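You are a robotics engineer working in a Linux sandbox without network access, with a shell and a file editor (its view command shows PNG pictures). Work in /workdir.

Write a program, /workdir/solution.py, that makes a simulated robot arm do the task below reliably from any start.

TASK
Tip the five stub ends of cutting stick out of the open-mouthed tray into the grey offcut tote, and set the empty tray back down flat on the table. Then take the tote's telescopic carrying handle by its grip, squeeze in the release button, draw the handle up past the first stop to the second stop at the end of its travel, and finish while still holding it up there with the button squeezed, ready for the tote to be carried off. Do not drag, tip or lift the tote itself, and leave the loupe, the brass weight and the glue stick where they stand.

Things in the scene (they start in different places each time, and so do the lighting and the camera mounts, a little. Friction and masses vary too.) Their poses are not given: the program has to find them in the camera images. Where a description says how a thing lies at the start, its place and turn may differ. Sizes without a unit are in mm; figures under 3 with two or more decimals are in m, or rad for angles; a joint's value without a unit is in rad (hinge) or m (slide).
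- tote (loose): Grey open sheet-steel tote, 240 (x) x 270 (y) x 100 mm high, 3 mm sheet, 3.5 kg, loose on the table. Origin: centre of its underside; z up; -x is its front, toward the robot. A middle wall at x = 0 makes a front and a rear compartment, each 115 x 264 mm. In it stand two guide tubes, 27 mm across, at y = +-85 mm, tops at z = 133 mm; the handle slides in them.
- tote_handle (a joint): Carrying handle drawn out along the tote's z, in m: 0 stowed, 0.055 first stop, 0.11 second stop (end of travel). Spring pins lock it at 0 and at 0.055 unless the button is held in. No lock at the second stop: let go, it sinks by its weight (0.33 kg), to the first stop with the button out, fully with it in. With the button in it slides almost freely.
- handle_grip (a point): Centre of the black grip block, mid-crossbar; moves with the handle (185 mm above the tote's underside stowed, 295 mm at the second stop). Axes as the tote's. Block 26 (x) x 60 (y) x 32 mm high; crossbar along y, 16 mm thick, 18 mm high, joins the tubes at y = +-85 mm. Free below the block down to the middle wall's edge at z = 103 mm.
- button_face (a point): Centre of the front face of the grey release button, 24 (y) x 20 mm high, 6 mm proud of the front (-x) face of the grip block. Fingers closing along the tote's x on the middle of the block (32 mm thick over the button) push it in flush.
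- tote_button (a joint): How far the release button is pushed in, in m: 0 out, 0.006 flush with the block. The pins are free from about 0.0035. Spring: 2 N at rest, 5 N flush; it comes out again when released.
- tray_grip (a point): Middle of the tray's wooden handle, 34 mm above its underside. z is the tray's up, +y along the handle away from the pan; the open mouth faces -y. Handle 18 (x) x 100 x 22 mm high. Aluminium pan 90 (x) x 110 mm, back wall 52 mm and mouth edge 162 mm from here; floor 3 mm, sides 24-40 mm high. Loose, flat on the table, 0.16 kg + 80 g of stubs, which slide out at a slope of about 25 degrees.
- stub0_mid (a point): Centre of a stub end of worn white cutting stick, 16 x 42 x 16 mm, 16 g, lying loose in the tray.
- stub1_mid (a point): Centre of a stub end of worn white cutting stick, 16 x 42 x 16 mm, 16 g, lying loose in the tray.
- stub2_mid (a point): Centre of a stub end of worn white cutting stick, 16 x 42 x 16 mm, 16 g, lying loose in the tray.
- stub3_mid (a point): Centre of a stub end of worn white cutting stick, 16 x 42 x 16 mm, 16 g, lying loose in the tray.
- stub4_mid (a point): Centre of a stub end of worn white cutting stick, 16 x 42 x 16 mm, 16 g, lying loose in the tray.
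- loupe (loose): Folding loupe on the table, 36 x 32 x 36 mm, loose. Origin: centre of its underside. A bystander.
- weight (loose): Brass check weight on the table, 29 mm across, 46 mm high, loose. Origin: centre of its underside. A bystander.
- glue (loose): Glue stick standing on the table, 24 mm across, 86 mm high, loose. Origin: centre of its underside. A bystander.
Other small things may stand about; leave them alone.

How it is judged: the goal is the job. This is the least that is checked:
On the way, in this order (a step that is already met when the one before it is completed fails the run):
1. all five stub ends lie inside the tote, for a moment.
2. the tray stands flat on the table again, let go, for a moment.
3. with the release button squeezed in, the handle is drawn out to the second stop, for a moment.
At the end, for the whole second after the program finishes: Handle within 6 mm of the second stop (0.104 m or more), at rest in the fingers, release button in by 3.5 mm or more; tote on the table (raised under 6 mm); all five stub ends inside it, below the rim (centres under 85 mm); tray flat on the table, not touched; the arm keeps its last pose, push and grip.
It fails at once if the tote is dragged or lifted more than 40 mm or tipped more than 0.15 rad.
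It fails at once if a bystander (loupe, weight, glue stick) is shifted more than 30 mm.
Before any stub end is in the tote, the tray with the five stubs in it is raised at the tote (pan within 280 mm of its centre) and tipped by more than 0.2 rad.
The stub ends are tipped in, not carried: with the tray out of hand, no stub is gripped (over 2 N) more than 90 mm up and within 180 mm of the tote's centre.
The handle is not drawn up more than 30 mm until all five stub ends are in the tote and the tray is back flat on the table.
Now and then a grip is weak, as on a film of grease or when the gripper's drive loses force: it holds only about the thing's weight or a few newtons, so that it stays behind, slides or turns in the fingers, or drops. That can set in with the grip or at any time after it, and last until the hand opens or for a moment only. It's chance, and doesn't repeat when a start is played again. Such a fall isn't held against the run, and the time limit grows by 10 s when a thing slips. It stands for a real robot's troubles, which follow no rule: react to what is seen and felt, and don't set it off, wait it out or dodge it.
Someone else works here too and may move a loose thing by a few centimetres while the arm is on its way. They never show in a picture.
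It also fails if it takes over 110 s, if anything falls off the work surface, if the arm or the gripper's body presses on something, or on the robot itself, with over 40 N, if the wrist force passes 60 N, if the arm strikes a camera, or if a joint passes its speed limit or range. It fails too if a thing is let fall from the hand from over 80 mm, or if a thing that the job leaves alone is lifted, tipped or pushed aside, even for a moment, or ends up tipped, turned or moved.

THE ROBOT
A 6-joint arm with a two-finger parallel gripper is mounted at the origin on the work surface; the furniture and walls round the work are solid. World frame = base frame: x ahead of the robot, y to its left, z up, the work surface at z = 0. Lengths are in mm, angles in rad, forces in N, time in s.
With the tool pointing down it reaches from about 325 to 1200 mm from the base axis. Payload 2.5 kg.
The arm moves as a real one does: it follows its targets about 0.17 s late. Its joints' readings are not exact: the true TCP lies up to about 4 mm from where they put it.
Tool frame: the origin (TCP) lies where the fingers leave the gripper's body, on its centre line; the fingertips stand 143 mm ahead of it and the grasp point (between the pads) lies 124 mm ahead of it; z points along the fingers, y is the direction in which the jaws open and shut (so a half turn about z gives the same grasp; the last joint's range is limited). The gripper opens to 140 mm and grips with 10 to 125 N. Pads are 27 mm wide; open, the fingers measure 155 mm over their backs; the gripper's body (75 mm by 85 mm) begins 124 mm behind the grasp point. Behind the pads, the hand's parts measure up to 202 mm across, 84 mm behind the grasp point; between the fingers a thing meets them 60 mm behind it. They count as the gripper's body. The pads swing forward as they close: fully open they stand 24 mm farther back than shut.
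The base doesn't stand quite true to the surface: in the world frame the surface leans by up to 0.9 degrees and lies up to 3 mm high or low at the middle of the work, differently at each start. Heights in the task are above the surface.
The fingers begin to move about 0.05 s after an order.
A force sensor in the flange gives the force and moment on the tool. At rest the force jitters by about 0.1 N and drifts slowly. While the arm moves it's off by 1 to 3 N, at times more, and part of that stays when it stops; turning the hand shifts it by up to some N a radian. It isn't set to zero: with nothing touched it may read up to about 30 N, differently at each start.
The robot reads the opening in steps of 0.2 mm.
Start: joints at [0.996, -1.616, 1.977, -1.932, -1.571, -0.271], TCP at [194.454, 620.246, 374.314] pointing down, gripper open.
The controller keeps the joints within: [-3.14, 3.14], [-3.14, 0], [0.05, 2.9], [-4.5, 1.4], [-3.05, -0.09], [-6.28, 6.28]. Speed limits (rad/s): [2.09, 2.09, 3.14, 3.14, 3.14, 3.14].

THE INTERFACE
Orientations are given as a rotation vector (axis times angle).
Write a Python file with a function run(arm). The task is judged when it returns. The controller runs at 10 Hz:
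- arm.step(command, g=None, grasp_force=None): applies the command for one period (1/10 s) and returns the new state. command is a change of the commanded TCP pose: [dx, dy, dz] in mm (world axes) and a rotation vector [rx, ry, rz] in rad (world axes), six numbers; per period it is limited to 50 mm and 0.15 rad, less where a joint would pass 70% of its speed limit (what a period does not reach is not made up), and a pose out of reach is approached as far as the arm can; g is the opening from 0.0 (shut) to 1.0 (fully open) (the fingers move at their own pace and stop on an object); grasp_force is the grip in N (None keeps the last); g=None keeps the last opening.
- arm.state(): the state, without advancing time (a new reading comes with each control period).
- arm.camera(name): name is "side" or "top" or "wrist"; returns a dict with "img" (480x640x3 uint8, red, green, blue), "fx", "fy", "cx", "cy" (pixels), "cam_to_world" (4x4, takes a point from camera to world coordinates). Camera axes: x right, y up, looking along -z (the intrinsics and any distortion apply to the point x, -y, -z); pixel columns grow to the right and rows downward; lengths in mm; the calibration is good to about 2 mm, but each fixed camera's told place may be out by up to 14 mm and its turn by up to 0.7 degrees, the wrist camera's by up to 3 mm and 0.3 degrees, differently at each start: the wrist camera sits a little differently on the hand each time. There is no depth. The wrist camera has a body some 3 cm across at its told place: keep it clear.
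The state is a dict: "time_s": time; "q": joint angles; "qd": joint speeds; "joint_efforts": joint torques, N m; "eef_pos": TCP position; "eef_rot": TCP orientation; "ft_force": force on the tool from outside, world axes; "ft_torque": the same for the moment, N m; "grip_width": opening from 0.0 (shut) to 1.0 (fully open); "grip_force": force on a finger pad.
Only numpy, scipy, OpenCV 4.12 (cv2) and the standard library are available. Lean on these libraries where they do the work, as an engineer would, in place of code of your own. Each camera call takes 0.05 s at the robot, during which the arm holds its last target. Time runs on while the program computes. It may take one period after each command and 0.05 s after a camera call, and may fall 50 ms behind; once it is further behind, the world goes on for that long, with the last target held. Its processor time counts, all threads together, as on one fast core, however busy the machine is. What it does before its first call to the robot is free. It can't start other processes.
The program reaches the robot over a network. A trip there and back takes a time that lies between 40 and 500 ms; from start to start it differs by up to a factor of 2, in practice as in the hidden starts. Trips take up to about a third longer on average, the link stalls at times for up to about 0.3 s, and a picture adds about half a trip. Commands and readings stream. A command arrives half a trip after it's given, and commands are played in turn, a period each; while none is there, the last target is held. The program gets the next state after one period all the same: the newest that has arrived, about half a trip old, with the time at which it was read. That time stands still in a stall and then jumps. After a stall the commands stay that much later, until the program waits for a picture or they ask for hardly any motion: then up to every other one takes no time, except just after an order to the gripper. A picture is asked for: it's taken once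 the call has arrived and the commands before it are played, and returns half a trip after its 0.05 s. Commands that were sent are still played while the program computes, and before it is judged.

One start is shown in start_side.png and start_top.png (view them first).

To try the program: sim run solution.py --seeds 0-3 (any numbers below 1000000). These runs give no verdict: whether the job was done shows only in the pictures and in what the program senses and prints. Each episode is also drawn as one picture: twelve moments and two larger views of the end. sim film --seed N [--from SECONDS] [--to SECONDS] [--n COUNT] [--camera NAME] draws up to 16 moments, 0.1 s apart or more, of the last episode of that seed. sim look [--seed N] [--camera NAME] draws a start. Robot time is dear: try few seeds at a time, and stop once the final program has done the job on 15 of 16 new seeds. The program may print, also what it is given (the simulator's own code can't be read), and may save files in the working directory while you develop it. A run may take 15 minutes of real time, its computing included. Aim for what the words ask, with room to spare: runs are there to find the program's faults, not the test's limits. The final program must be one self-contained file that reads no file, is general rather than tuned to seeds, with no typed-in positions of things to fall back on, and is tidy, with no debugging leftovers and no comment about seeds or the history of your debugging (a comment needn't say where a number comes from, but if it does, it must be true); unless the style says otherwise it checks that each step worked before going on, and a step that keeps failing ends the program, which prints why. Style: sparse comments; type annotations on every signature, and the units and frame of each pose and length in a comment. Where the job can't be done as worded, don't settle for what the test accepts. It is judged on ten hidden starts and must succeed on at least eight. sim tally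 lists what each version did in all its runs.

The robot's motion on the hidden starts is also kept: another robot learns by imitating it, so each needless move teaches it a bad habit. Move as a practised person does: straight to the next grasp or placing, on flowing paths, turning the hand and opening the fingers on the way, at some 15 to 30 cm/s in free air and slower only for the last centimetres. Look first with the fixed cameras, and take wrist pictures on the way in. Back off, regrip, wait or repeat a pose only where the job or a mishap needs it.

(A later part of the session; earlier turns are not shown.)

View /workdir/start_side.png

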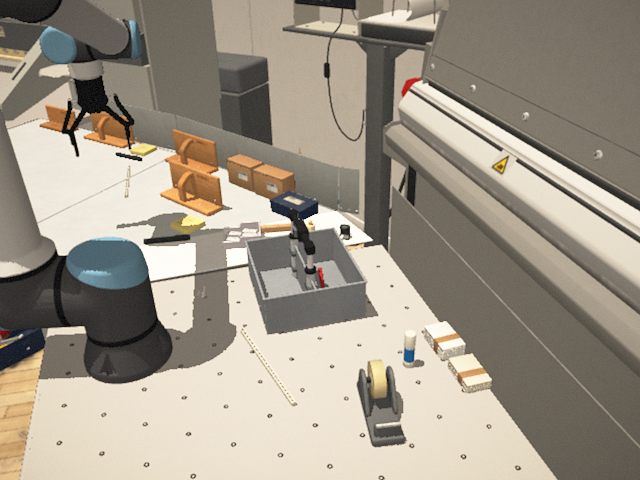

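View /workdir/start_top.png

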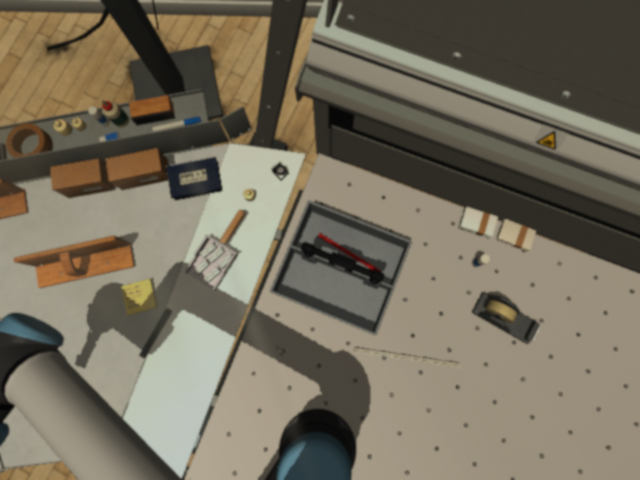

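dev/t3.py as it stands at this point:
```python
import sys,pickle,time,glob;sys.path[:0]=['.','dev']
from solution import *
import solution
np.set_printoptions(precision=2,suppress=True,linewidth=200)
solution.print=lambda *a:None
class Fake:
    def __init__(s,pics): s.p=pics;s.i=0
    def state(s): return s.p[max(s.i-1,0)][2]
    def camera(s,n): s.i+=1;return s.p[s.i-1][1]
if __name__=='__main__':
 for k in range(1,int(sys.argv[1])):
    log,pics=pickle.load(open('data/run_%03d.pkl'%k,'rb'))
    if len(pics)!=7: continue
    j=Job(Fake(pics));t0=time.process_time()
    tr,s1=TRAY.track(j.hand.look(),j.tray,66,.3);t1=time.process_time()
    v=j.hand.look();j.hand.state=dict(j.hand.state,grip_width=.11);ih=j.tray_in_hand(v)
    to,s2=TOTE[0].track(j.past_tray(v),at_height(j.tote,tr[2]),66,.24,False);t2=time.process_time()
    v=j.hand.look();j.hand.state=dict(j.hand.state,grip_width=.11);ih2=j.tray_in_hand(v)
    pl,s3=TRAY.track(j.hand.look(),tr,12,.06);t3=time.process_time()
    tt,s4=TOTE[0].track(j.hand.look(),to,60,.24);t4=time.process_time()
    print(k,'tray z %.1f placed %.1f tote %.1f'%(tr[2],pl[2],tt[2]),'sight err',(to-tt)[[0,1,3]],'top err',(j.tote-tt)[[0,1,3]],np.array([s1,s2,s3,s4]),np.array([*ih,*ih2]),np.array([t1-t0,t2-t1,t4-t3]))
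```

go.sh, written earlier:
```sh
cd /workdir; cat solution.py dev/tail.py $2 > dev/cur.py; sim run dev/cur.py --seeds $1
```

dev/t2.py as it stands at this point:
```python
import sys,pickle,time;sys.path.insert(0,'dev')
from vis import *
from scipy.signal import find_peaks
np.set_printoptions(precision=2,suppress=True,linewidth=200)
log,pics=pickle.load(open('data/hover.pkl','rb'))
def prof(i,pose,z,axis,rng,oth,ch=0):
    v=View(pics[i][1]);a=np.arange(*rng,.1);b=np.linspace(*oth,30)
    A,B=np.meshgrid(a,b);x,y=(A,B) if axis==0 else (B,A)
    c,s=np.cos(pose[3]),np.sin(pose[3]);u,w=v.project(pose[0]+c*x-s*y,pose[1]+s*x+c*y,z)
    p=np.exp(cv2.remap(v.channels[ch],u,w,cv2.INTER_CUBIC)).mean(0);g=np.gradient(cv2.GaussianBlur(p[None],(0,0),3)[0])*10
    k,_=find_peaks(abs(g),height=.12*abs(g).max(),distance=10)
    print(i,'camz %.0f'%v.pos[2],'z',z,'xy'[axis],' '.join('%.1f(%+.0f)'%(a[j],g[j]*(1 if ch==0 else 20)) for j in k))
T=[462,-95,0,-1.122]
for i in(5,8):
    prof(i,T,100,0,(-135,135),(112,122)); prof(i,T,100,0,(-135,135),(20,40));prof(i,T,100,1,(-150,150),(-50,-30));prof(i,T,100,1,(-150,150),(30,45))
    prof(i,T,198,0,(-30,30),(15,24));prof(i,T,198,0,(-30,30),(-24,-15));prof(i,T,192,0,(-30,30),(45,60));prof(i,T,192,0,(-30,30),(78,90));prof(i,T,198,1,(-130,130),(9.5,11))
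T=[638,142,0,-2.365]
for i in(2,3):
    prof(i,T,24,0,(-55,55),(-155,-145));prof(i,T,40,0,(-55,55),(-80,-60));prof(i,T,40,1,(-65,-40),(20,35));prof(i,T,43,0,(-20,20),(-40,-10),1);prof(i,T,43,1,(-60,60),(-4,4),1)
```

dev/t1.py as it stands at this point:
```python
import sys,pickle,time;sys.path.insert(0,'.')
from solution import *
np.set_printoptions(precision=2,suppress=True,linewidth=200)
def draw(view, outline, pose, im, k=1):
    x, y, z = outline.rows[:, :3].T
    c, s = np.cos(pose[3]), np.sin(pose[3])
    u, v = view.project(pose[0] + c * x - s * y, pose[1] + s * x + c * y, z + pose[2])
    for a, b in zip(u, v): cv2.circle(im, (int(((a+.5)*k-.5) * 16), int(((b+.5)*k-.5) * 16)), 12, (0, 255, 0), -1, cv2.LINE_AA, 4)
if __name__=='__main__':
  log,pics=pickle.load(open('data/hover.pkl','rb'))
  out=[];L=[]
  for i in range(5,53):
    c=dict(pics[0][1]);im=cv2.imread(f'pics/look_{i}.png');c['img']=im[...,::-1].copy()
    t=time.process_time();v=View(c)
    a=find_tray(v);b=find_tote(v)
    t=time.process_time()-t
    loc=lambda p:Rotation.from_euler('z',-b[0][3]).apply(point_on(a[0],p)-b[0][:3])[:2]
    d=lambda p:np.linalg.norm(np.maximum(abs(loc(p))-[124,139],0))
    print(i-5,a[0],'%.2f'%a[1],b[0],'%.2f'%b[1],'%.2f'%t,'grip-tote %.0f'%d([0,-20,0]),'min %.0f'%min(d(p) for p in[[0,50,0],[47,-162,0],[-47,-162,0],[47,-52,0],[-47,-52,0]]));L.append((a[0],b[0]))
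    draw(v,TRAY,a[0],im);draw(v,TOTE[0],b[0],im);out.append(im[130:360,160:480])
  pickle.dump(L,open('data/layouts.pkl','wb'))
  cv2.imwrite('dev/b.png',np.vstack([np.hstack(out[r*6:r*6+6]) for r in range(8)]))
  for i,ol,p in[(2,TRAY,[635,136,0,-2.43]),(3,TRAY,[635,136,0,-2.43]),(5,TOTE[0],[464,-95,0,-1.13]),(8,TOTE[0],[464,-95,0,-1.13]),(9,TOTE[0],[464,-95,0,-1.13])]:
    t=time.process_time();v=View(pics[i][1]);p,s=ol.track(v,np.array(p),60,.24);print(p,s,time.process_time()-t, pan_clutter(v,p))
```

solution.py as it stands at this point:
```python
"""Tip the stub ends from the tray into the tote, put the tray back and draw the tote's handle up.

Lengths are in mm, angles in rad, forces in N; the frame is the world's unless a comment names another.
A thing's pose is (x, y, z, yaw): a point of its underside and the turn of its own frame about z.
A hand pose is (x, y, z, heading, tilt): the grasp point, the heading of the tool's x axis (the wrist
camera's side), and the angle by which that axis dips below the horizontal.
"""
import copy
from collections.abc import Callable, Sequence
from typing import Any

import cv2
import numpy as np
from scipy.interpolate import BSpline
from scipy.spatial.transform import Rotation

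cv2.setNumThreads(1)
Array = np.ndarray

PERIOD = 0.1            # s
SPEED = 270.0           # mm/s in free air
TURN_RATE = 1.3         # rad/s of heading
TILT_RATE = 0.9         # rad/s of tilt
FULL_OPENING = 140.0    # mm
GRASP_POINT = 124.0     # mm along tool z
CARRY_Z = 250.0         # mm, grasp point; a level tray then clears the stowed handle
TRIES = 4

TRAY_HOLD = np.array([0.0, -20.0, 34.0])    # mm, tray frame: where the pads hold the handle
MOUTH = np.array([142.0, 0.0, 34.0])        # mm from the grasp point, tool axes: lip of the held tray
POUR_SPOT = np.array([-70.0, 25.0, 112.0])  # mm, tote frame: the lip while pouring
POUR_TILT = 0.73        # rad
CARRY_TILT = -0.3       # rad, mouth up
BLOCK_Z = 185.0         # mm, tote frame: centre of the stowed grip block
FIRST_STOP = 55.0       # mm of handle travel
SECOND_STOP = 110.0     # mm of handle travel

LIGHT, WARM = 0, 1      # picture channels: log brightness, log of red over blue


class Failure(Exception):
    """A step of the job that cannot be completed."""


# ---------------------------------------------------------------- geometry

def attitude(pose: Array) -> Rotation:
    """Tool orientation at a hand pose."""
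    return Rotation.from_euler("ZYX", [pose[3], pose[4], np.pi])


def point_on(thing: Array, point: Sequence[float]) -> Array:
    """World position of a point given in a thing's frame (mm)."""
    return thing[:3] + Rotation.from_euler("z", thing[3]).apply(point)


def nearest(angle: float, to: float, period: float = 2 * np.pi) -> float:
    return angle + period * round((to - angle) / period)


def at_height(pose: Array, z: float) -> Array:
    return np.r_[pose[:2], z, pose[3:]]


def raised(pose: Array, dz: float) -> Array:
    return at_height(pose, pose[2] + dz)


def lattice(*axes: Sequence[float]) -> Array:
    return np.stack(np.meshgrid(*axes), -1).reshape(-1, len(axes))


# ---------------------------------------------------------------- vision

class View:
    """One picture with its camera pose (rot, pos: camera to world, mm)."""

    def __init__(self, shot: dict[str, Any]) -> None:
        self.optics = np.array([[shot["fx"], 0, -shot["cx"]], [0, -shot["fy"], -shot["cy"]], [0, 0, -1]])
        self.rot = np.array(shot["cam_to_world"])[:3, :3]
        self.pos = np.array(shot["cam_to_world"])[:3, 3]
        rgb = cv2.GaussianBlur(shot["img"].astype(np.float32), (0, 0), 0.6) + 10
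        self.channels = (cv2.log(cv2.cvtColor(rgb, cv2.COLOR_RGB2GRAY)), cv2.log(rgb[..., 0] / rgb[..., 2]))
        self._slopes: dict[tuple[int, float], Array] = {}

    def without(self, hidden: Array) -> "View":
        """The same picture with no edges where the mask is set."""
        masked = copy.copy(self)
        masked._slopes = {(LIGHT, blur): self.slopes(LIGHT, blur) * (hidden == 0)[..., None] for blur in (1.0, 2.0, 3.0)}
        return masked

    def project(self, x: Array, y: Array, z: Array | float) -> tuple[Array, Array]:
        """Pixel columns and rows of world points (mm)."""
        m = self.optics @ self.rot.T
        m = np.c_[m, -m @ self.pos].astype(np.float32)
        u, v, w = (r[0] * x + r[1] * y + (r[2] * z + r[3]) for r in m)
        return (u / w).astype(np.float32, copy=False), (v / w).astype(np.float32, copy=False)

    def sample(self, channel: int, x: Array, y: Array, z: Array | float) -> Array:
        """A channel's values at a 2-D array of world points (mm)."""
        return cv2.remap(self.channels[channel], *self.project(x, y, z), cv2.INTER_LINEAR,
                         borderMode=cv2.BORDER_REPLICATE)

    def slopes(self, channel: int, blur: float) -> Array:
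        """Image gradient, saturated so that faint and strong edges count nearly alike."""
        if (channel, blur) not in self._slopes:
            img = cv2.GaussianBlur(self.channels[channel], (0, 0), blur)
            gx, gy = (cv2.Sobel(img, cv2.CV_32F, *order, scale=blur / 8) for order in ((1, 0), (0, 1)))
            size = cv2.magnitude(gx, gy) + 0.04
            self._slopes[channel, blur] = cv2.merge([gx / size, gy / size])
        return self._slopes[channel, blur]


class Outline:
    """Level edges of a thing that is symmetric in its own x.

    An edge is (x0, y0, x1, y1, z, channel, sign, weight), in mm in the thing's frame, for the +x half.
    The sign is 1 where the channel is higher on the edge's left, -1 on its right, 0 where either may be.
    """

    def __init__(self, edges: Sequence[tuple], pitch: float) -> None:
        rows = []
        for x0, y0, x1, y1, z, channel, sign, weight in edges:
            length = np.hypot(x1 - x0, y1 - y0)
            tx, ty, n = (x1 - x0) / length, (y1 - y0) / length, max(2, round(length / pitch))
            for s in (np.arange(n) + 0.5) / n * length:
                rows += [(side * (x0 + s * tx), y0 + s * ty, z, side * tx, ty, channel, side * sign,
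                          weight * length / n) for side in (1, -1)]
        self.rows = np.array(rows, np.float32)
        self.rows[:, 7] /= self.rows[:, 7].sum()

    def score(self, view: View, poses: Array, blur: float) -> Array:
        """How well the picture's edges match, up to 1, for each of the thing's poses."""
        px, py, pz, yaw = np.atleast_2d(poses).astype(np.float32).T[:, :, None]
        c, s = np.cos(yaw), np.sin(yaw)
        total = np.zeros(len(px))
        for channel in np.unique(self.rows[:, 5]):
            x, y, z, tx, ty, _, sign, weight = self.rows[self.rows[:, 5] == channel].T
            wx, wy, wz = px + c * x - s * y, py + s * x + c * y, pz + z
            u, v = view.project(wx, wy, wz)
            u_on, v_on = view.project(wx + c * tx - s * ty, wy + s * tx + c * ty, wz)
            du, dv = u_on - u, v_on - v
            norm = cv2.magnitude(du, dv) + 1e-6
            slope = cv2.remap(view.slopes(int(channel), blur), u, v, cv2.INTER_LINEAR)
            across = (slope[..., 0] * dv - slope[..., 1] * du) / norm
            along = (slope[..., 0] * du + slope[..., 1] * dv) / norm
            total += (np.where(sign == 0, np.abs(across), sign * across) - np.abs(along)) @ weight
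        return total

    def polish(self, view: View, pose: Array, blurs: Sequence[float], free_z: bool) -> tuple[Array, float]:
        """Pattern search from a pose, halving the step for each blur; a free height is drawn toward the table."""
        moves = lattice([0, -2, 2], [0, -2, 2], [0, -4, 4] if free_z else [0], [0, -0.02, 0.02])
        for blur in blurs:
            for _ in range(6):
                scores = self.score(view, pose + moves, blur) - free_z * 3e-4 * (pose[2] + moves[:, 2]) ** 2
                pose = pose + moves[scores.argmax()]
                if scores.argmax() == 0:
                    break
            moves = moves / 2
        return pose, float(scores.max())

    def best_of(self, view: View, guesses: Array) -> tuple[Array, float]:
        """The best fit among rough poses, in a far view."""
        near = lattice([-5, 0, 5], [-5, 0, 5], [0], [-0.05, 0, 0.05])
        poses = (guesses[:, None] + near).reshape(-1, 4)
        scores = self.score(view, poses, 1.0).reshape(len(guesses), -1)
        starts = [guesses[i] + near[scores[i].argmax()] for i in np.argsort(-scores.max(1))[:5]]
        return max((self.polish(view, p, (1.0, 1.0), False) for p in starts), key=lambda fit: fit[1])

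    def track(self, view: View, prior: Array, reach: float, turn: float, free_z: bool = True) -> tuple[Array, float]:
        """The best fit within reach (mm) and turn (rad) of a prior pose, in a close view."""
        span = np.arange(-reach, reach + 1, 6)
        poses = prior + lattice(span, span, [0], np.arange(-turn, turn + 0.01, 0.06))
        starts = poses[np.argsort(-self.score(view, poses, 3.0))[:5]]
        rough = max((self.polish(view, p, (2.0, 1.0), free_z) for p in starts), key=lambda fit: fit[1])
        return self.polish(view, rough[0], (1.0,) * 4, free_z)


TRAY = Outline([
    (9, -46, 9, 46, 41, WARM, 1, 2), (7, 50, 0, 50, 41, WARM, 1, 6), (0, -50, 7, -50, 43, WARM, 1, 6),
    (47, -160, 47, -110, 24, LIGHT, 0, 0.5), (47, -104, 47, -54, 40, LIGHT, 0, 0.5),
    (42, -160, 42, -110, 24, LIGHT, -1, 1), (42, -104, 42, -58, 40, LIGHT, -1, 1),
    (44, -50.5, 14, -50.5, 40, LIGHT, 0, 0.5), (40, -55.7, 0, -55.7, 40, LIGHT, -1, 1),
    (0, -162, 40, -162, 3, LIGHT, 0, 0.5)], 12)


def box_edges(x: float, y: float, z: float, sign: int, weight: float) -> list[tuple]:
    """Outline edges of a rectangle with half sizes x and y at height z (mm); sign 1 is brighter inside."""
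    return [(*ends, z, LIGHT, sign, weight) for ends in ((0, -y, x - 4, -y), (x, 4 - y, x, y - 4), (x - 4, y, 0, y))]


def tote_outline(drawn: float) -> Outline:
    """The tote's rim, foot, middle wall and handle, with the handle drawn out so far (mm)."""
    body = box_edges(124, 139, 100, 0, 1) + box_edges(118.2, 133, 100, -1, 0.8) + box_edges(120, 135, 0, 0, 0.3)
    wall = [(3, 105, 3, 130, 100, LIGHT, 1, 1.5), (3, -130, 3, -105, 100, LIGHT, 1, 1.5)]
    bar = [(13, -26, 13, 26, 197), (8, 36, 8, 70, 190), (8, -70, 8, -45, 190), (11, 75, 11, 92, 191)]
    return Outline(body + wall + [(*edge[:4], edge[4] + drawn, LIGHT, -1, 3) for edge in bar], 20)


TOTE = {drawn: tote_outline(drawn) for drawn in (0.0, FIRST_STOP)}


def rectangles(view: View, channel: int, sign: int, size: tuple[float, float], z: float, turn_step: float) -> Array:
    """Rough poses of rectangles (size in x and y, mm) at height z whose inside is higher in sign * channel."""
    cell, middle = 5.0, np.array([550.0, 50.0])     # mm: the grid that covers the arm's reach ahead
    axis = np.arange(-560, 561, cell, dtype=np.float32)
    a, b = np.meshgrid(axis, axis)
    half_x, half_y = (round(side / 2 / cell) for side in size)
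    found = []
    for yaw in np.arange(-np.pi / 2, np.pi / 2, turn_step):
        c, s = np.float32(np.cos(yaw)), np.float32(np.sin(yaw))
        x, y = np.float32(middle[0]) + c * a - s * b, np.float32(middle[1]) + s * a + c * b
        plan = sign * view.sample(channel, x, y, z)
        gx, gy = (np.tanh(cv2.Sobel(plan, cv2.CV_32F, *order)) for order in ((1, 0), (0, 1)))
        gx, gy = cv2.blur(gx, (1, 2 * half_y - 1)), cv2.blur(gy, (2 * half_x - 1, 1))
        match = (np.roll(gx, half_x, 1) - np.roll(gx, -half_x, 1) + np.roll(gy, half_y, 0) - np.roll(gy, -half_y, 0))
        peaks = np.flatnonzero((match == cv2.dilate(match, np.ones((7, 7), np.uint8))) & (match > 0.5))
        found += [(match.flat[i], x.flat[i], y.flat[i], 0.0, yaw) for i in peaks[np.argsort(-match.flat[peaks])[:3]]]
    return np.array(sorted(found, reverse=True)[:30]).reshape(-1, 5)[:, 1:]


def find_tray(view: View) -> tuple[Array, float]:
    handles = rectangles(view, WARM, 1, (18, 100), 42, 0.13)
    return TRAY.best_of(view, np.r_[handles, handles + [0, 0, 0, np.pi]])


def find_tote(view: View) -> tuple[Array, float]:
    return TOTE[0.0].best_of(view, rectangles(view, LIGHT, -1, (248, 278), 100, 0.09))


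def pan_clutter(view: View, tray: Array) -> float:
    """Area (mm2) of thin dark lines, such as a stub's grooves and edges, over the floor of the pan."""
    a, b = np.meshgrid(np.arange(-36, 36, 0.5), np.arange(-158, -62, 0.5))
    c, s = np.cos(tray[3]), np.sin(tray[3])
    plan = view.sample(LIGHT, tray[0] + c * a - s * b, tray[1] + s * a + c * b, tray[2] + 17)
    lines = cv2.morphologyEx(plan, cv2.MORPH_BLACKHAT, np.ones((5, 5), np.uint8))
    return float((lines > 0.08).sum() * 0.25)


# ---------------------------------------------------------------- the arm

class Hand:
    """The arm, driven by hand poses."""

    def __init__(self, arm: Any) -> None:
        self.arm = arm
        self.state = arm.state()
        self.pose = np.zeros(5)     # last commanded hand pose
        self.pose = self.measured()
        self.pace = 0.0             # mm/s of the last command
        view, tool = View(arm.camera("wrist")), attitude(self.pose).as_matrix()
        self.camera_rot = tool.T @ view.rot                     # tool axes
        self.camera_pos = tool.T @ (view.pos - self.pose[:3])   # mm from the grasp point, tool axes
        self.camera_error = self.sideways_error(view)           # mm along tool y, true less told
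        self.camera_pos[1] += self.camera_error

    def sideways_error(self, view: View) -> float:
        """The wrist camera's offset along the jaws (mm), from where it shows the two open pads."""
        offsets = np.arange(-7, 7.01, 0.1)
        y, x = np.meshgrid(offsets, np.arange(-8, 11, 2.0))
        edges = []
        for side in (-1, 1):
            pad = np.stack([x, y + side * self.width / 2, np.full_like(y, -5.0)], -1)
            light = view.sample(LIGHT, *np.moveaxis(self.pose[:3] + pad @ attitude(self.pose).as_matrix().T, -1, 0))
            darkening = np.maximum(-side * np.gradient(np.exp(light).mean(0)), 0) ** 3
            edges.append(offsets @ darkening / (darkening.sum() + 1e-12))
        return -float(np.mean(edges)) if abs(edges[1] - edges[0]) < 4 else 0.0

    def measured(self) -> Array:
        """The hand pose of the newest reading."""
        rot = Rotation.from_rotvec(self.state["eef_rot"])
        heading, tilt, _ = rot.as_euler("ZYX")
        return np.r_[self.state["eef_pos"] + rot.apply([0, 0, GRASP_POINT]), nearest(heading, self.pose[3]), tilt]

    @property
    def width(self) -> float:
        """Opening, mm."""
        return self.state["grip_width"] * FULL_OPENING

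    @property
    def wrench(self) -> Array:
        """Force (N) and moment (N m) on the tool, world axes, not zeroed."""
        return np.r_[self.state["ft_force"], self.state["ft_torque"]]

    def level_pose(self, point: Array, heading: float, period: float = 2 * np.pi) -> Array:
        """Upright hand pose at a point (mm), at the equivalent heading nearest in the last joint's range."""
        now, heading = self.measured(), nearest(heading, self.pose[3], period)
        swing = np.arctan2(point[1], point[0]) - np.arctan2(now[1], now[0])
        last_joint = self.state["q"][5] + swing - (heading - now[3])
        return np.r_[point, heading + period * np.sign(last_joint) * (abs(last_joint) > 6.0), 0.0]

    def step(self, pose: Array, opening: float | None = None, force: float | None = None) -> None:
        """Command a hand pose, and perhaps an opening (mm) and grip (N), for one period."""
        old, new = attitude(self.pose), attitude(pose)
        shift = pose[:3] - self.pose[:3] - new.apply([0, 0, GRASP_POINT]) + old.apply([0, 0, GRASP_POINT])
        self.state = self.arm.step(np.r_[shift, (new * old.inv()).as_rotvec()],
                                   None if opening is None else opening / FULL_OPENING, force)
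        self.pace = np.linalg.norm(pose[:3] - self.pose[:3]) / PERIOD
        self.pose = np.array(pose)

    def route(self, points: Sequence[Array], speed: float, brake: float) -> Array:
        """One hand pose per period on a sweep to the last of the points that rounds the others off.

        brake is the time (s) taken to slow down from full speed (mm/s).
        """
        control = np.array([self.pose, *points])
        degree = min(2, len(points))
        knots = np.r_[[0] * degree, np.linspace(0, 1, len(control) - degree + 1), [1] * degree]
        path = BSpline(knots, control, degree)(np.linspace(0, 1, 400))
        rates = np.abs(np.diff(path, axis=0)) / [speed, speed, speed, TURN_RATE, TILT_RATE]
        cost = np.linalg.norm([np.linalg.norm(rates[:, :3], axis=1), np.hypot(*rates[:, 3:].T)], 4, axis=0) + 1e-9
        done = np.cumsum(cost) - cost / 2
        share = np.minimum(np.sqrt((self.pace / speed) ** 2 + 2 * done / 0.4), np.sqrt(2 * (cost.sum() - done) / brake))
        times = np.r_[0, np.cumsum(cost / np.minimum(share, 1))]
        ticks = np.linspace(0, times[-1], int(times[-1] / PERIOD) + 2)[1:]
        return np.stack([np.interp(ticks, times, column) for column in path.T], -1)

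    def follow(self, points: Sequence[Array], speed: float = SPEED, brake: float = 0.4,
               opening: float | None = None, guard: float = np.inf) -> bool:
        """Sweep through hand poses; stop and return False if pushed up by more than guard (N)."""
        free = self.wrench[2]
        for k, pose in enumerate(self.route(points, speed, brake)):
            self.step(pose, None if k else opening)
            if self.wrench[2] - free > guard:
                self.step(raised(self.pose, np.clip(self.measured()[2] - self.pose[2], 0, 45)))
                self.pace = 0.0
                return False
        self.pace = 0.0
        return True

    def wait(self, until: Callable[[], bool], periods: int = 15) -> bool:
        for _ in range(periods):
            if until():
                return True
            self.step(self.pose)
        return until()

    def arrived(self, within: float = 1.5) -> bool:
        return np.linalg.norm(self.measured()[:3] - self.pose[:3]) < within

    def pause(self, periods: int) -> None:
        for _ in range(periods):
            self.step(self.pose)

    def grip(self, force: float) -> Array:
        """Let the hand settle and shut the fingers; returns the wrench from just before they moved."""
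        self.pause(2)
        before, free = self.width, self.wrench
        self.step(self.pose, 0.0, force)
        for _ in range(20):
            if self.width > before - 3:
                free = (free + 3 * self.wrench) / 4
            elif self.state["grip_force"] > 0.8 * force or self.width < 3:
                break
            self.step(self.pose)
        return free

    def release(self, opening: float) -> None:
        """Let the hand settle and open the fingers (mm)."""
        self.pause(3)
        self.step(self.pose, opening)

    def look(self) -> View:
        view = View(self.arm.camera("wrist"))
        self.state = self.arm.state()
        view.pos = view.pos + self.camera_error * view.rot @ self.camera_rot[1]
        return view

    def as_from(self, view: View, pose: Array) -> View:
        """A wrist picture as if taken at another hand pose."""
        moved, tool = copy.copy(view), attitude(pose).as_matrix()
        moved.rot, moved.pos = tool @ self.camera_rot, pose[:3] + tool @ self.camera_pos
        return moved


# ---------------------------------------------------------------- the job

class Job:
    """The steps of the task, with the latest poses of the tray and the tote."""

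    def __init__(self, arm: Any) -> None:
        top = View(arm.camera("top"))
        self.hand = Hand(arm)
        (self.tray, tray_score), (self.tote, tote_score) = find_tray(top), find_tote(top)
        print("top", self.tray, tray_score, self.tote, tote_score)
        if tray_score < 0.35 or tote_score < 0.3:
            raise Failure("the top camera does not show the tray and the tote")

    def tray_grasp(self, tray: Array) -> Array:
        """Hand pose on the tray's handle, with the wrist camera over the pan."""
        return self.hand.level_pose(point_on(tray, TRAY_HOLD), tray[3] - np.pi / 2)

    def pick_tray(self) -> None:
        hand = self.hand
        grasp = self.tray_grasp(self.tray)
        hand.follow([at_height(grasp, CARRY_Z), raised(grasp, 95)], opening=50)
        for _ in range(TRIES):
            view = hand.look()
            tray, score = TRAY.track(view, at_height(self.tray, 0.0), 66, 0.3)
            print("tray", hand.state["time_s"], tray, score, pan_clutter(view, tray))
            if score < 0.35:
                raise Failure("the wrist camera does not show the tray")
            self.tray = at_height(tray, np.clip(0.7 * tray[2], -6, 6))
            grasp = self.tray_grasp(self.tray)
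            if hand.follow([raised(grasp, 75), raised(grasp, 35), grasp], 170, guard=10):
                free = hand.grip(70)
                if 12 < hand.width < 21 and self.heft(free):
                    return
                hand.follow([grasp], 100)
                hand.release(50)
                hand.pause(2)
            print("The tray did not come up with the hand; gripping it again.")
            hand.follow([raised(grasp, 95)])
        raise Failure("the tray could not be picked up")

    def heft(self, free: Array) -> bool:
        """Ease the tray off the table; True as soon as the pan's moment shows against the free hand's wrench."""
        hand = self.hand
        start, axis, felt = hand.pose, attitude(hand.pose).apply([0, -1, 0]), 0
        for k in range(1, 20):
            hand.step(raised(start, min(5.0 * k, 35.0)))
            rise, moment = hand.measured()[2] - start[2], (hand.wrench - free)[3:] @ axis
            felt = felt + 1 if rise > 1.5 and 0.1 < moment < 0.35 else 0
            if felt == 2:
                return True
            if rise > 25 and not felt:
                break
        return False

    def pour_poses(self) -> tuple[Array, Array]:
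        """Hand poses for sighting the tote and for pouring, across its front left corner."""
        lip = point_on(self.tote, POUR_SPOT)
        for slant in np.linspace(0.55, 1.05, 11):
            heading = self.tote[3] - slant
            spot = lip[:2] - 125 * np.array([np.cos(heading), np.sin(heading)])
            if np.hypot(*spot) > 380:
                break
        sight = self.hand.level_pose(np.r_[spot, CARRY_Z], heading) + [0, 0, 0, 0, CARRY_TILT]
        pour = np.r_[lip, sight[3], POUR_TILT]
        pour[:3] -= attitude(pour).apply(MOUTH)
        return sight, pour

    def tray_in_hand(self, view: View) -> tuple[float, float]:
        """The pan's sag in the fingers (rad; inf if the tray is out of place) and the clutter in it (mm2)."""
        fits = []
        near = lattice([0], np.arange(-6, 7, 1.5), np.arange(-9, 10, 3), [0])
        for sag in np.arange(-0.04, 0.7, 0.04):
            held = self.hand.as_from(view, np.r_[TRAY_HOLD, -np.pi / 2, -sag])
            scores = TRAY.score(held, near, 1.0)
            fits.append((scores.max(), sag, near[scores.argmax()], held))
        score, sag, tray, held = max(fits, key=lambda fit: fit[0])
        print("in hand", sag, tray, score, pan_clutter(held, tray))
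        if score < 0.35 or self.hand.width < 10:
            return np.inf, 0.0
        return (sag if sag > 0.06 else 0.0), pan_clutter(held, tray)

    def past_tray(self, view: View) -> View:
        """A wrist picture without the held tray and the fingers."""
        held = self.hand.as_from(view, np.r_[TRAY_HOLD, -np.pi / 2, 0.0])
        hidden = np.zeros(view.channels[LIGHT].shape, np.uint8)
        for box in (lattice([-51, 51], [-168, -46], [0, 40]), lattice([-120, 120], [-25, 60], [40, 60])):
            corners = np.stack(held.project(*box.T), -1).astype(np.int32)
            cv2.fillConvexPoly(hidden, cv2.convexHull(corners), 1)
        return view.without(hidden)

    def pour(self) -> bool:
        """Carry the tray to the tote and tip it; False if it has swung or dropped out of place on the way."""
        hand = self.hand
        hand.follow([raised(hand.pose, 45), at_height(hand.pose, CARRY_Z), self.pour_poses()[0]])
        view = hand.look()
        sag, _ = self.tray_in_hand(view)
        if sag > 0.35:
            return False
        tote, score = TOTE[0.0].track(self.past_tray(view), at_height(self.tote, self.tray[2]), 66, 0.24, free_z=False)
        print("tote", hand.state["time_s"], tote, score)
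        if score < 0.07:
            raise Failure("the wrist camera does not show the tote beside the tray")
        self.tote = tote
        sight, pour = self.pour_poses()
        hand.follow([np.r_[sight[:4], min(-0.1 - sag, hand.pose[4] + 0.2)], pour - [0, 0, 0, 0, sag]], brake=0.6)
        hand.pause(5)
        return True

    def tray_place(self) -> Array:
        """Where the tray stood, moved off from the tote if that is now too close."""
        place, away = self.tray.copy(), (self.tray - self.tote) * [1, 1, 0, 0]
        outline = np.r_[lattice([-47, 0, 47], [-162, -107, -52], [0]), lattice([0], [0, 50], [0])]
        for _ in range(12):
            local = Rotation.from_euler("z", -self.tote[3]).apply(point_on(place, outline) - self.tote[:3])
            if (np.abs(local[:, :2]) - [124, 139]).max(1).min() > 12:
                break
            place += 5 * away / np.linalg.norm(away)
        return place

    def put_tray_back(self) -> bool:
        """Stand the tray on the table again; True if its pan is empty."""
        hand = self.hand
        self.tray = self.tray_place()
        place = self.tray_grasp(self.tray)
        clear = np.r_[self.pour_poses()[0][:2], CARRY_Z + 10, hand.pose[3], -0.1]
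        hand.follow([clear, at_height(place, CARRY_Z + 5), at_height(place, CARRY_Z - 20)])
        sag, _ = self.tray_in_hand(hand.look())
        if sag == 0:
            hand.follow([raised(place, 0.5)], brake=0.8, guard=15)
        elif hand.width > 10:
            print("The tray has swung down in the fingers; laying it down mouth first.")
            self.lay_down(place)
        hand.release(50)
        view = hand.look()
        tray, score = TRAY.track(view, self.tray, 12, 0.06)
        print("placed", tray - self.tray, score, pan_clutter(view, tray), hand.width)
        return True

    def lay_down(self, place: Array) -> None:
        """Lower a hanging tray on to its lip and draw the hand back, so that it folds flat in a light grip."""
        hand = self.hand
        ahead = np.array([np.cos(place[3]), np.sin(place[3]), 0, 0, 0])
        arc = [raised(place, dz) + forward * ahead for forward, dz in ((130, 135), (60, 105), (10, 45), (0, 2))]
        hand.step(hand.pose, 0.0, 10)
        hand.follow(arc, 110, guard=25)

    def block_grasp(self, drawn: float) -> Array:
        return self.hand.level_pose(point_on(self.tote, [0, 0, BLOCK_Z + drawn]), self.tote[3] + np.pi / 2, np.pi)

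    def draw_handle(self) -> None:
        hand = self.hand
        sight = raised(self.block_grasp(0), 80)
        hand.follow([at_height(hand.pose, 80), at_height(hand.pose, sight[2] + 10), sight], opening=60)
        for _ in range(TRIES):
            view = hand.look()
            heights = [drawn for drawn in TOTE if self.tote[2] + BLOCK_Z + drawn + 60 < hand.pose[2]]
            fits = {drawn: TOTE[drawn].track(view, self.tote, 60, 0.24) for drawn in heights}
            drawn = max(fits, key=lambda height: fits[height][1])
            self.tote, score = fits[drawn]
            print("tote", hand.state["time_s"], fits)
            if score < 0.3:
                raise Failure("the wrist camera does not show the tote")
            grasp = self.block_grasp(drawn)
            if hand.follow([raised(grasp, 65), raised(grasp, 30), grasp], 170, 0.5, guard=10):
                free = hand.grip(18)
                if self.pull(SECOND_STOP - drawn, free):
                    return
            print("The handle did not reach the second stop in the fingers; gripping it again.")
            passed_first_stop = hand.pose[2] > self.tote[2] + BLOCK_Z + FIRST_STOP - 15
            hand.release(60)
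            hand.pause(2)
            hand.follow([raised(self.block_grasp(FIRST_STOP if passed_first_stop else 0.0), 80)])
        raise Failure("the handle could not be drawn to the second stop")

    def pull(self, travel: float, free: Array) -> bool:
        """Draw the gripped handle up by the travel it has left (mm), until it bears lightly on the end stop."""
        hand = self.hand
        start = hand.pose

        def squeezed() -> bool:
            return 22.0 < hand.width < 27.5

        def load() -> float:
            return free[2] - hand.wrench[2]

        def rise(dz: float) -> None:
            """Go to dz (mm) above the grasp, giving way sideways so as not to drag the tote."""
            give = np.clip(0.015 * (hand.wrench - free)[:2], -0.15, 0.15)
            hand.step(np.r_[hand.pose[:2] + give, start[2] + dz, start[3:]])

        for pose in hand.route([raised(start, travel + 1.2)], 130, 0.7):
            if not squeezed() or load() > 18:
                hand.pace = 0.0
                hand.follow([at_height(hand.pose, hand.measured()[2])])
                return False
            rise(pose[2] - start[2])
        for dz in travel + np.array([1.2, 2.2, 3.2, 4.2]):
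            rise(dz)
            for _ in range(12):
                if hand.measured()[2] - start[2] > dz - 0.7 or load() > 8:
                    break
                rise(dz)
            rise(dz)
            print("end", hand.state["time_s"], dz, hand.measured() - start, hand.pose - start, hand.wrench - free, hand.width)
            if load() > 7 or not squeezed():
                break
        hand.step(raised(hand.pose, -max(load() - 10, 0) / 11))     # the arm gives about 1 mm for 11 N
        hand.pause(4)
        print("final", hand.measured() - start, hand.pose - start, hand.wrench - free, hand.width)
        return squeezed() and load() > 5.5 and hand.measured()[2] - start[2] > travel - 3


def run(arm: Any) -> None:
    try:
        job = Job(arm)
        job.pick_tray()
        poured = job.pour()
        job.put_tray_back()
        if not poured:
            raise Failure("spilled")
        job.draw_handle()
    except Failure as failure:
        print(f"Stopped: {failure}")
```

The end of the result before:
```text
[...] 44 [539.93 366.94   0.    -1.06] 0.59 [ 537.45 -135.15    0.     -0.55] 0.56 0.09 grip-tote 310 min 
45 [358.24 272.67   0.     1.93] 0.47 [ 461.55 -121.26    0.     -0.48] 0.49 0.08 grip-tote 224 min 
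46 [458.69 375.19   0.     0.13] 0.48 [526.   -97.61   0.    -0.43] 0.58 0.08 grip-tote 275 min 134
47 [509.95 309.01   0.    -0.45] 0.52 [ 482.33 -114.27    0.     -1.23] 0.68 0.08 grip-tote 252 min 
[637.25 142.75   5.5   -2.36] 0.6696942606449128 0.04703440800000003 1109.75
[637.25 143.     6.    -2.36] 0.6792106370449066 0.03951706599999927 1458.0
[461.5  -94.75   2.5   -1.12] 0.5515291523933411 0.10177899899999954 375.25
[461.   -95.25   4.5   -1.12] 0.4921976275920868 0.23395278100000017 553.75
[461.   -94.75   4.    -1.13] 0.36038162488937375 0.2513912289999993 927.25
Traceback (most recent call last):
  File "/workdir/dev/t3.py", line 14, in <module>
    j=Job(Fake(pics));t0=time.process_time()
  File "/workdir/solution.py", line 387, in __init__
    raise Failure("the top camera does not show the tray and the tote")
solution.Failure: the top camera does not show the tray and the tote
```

```bash
cd /workdir; python3 - <<'E'
s=open('solution.py').read()
def rep(a,b):
    global s
    assert s.count(a)==1,a
    s=s.replace(a,b)
def between(a,b,new):
    global s
    i=s.index(a);j=s.index(b,i);s=s[:i]+new+s[j:]
between("TRAY = Outline(","def box_edges",'''def tray_outline(rim_sign: int) -> Outline:
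    """The tray's handle, rolled rims and lip; rim_sign is -1 in views sharp enough to show the rims bright."""
    handle = [(9, -46, 9, 46, 41, WARM, 1, 2), (7, 50, 0, 50, 41, WARM, 1, 6), (0, -50, 7, -50, 43, WARM, 1, 6)]
    outer = [(47, -160, 47, -110, 24), (47, -104, 47, -54, 40), (44, -50.5, 14, -50.5, 40), (0, -162, 40, -162, 3)]
    inner = [(42, -160, 42, -110, 24), (42, -104, 42, -58, 40), (40, -55.7, 0, -55.7, 40)]
    return Outline(handle + [(*edge, LIGHT, 0, 0.5) for edge in outer]
                   + [(*edge, LIGHT, rim_sign, 1) for edge in inner], 12)


''')
rep("TOTE = {","TRAY, FAR_TRAY = tray_outline(-1), tray_outline(0)\nTOTE = {")
rep("return TRAY.best_of","return FAR_TRAY.best_of")
rep('''        starts = poses[np.argsort(-self.score(view, poses, 3.0))[:5]]
''','''        scores = np.concatenate([self.score(view, part, 3.0) for part in np.array_split(poses, len(span) * 3)])
        starts = poses[np.argsort(-scores)[:5]]
''')
open('solution.py','w').write(s)
E
python3 dev/t3.py 19
cat > dev/t4.py <<'E'
import sys,pickle,time;sys.path.insert(0,'.')
from solution import *
log,pics=pickle.load(open('data/hover.pkl','rb'));R=[]
for i in range(5,53):
    c=dict(pics[0][1]);im=cv2.imread(f'pics/look_{i}.png');c['img']=im[...,::-1].copy();v=View(c)
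    p,s=find_tray(v);h=rectangles(v,WARM,1,(18,100),42,.13);h=np.r_[h,h+[0,0,0,np.pi]]
    far=np.hypot(*(h-p)[:,:2].T)>40;flip=~far&(np.cos(h[:,3]-p[3])<0)
    t,ts=find_tote(v);g=rectangles(v,LIGHT,-1,(248,278),100,.09);o=(np.hypot(*(g-t)[:,:2].T)>40)|(abs(g[:,3]-t[3])>.4)
    R.append((s,s-FAR_TRAY.best_of(v,h[flip])[1],s-FAR_TRAY.best_of(v,h[far])[1] if far.any() else 1,ts,ts-TOTE[0].best_of(v,g[o])[1] if o.any() else 1))
print(np.sort(R,0)[:6].round(2))
E
python3 dev/t4.py
```

```text
1 tray z 0.0 placed -2.0 tote 5.0 sight err [0.25 0.5  0.01] top err [-4.75 -9.75  0.01] [0.6  0.17 0.55 0.44] [   0.   1196.5     0.08   60.75] [0.07 0.08 0.06]
2 tray z 5.0 placed 5.5 tote 4.0 sight err [-1.25  2.5   0.  ] top err [-1.25 -2.5  -0.  ] [0.67 0.18 0.65 0.49] [   0.   1446.25    0.     12.  ] [0.08 0.08 0.06]
3 tray z 3.5 placed 2.5 tote 2.0 sight err [-1.5  -0.25 -0.  ] top err [-13.25  13.75   0.  ] [0.66 0.17 0.66 0.55] [   0.   1062.75    0.     44.25] [0.06 0.07 0.06]
4 tray z 1.0 placed 2.0 tote -1.5 sight err [-1.25  4.25 -0.01] top err [9.5 4.5 0. ] [0.71 0.14 0.67 0.55] [   0.   1439.5     0.     10.75] [0.07 0.07 0.06]
5 tray z 1.5 placed 3.0 tote -1.0 sight err [1.5 0.  0. ] top err [-6.25  0.25  0.  ] [0.7  0.16 0.66 0.57] [   0.  1115.5    0.    12. ] [0.07 0.08 0.06]
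6 tray z 1.0 placed 2.5 tote 3.0 sight err [ 2.   -1.5  -0.01] top err [-16.     6.25  -0.02] [0.67 0.16 0.64 0.54] [   0.  1136.5    0.   117.5] [0.06 0.07 0.06]
7 tray z 5.5 placed 3.5 tote 1.0 sight err [-1.    1.5  -0.02] top err [-1.5  -0.25 -0.01] [0.67 0.16 0.62 0.54] [   0.   1227.25    0.     54.5 ] [0.07 0.07 0.06]
8 tray z 7.0 placed 8.0 tote 5.0 sight err [0.   1.75 0.  ] top err [-2.5  -5.75  0.01] [0.7  0.19 0.68 0.55] [   0.   1073.75    0.     23.5 ] [0.06 0.07 0.06]
9 tray z -0.5 placed 0.5 tote 2.5 sight err [ 3.5  -0.5  -0.01] top err [11.75  7.75 -0.01] [0.67 0.15 0.66 0.52] [  0.   995.5    0.    35.75] [0.06 0.07 0.05]
10 tray z 0.5 placed 2.0 tote 1.0 sight err [-2.25  0.5  -0.01] top err [ -3.75 -10.5    0.  ] [0.7  0.2  0.68 0.59] [   0.   1074.75    0.      0.  ] [0.06 0.06 0.05]
11 tray z 3.0 placed 3.0 tote 1.0 sight err [-1.75  4.    0.  ] top err [-7.25  6.25  0.01] [0.64 0.18 0.63 0.48] [   0.   1304.      0.      5.75] [0.06 0.07 0.06]
12 tray z 1.5 placed 1.0 tote 4.5 sight err [ 0.25 -1.   -0.01] top err [-4.75 12.25 -0.01] [0.67 0.15 0.67 0.5 ] [   0.   1273.75    0.     10.25] [0.06 0.07 0.05]
13 tray z -3.5 placed -3.5 tote -4.0 sight err [-1.    2.75 -0.  ] top err [-17.25   5.     0.01] [0.68 0.18 0.67 0.48] [   0.   1055.      0.      1.75] [0.06 0.07 0.05]
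14 tray z 3.0 placed 3.5 tote 3.0 sight err [-0.5  0.   0. ] top err [10.25  9.25 -0.  ] [0.58 0.15 0.56 0.51] [   0.  1168.     0.     8.5] [0.06 0.07 0.05]
15 tray z -1.0 placed -1.5 tote 3.0 sight err [ 1.75 -0.25 -0.01] top err [-5.   14.    0.01] [0.57 0.12 0.58 0.45] [   0.   1152.75    0.     33.75] [0.06 0.07 0.05]
16 tray z 1.0 placed 3.0 tote -1.0 sight err [-0.5  3.   0. ] top err [-5.5   7.75 -0.  ] [0.64 0.18 0.64 0.49] [   0.   1094.75    0.      0.75] [0.06 0.07 0.05]
17 tray z 4.0 placed 4.0 tote 5.5 sight err [-1.75  0.25 -0.  ] top err [-13.5  -13.5    0.03] [0.64 0.18 0.61 0.54] [   0.   1115.5     0.     71.25] [0.06 0.07 0.06]
18 tray z 5.5 placed 5.5 tote 2.0 sight err [-2.   -2.75 -0.01] top err [-19.75   5.25  -0.  ] [0.68 0.16 0.68 0.52] [   0.   1311.75    0.      0.  ] [0.06 0.06 0.06]
[[0.48 0.11 0.11 0.43 0.11]
 [0.49 0.12 0.13 0.45 0.12]
 [0.49 0.13 0.13 0.46 0.18]
 [0.51 0.13 0.14 0.48 0.18]
 [0.51 0.13 0.14 0.48 0.19]
 [0.51 0.13 0.15 0.48 0.19]]
```

```bash
cd /workdir; python3 - <<'E'
s=open('solution.py').read()
def between(a,b,new):
    global s
    i=s.index(a);j=s.index(b,i);s=s[:i]+new+s[j:]
between("        self.pause(2)\n        before, free","    def release(",'''        self.pause(3)
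        free, widths = self.wrench, [self.width]
        self.step(self.pose, 0.0, force)
        while len(widths) < 20:
            widths.append(self.width)
            if self.width > widths[0] - 3:
                free = (free + 3 * self.wrench) / 4
            elif self.state["grip_force"] > 0.8 * force or np.ptp(widths[-5:]) < 0.5:
                break
            self.step(self.pose)
        return free

''')
open('solution.py','w').write(s)
E
cat > dev/hook.py <<'E'

H={'closes':0,'n':0,'pics':0,'since':0,'on':False}
def HOOK(w,c,g,f):
    # MODE=(pictures so far, steps after that picture, duration, opening mm)
    if len(w.pics)!=H['pics']: H['pics']=len(w.pics);H['since']=0
    H['since']+=1
    if g==0.0: H['closes']+=1;H['n']=0
    H['n']+=1
    kind,a,b,dur,mm=MODE
    if not H.get('done') and ((kind=='pic' and H['pics']==a and H['since']==b) or (kind=='close' and H['closes']==a and H['n']==b)):
        H['done']=True;H['left']=dur;print('HOOK weak');return c,mm/140,f
    if H.get('left',0)>0:
        H['left']-=1
        if g: H['left']=0
        elif g==0.0: return c,mm/140,f
        elif H['left']==0: return c,0.0,f
    return c,g,f
E
cat > dev/emu.sh <<'E'
cd /workdir; (cat dev/hook.py; echo "MODE=$2") > dev/h.py; sh dev/go.sh $1 dev/h.py
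E
sh dev/emu.sh 0 "('close',1,1,999,17.9)"; sh dev/emu.sh 1 "('close',1,24,5,17.9)";  sh dev/emu.sh 2 "('pic',4,35,5,17.9)"; sh dev/emu.sh 3 "('close',2,16,999,26.6)"
```

```text
seed 0: ran (32.66 s, 0.36 s of it while the program computed)
  peaks (forces smoothed over 0.04 s; joint_speed as a share of its limit): {'wrist_N': 13.34, 'joint_speed': 0.49}
  printed:
    top [641.52 140.52   0.     3.9 ] 0.6097007095813751 [462.64 -95.83   0.    -1.13] 0.6667801141738892
    tray 4.275 [636.27 142.02   5.     3.92] 0.6800803768634797 1366.5
    HOOK weak
    The tray did not come up with the hand; gripping it again.
    tray 10.2583 [636.27 142.52   6.     3.93] 0.6829870979309082 1446.75
    in hand 0.0 [0. 0. 3. 0.] 0.6260732114315033 1390.75
    tote 15.8833 [462.64 -91.33   4.2   -1.12] 0.1854870766401291
    in hand -0.04 [ 0.   1.5 -6.   0. ] 0.592348039150238 106.25
    placed [ 0.25 -0.5   2.    0.  ] 0.6506576028518677 101.25 49.824
    tote 26.5 {0.0: (array([464.14, -93.08,   3.7 ,  -1.13]), 0.4979598506622315)}
    end 30.5667 111.2 [ -0.42   0.01 110.39  -0.    -0.  ] [ -0.22  -0.54 111.2    0.     0.  ] [  4.31  -4.04 -12.37  -1.41  -1.59  -0.01] 25.431
    final [ -0.42  -0.13 110.36   0.    -0.  ] [ -0.22  -0.54 110.98   0.     0.  ] [ 3.93  2.27 -8.51  0.63 -1.39 -0.05] 25.431
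    saved 19
seed 0 drawn, picture: /workdir/pics/film_23_0.png
1 run
seed 1: stopped at 13.93 s: the force at the wrist passed 60 N (13.93 s, 0.21 s of it while the program computed)
  peaks (forces smoothed over 0.04 s; joint_speed as a share of its limit): {'wrist_N': 63.77, 'joint_speed': 0.49}
  printed:
    top [504.89 299.38   0.    -0.66] 0.5617403090000153 [487.81 -40.02   0.    -0.52] 0.5261374711990356
    tray 4.3 [517.64 284.38   4.    -0.67] 0.6559260107994079 902.25
    HOOK weak
    in hand 0.5599999999999999 [0. 6. 0. 0.] 0.07529458869248629 83.0
    in hand 0.64 [0. 6. 6. 0.] 0.09533625142648816 77.0
    The tray has swung down in the fingers; laying it down mouth first.
    saved 20
seed 1 drawn, picture: /workdir/pics/film_24_1.png
1 run
seed 2: stopped at 16.02 s: the force at the wrist passed 60 N (16.02 s, 0.25 s of it while the program computed)
  peaks (forces smoothed over 0.04 s; joint_speed as a share of its limit): {'wrist_N': 60.67, 'joint_speed': 0.35}
  printed:
    top [431.24 256.48   0.     1.74] 0.5890385210514069 [ 511.93 -180.93    0.     -0.66] 0.5752755403518677
    tray 3.5667 [419.74 253.73   1.     1.74] 0.704703023147583 842.0
    in hand 0.0 [0. 0. 3. 0.] 0.6782463788986206 1403.5
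    tote 8.8167 [ 501.43 -180.93    0.7    -0.68] 0.14013370871543884
    HOOK weak
    in hand 0.16 [ 0. -6. -6.  0.] 0.14930220460519195 2.25
    The tray has swung down in the fingers; laying it down mouth first.
    saved 21
seed 2 drawn, picture: /workdir/pics/film_25_2.png
1 run
seed 3: ran (25.77 s, 0.28 s of it while the program computed)
  peaks (forces smoothed over 0.04 s; joint_speed as a share of its limit): {'wrist_N': 15.49, 'joint_speed': 0.52}
  printed:
    top [528.23 276.88   0.    -0.7 ] 0.5758482217788696 [ 483.09 -121.03    0.     -0.24] 0.5970590114593506
    tray 4.2833 [531.23 290.38   0.5   -0.69] 0.597518069076538 530.75
    in hand 0.04 [ 0.  -1.5  3.   0. ] 0.6353126168251038 1198.75
    tote 9.325 [ 487.59 -111.28    0.35   -0.25] 0.17303328216075897
    in hand 0.0 [ 0.  0. -6.  0.] 0.5418120473623276 12.0
    placed [ 0.  0. -2. -0.] 0.5496682500143051 15.25 49.99699999999999
    tote 19.5833 {0.0: (array([ 488.09, -110.53,    4.85,   -0.25]), 0.4426001239414215)}
    HOOK weak
    end 23.6583 111.2 [ -1.85  -0.09 110.43  -0.     0.  ] [ -1.62  -0.36 111.2    0.     0.  ] [ 0.5  -0.96 -8.54 -0.28 -0.18  0.01] 26.641999999999996
    final [ -1.95  -0.1  110.44   0.     0.  ] [ -1.62  -0.36 111.2    0.     0.  ] [ 2.14 -0.92 -9.54 -0.17 -0.72  0.01] 26.641999999999996
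    saved 22
seed 3 drawn, picture: /workdir/pics/film_26_3.png
1 run
```

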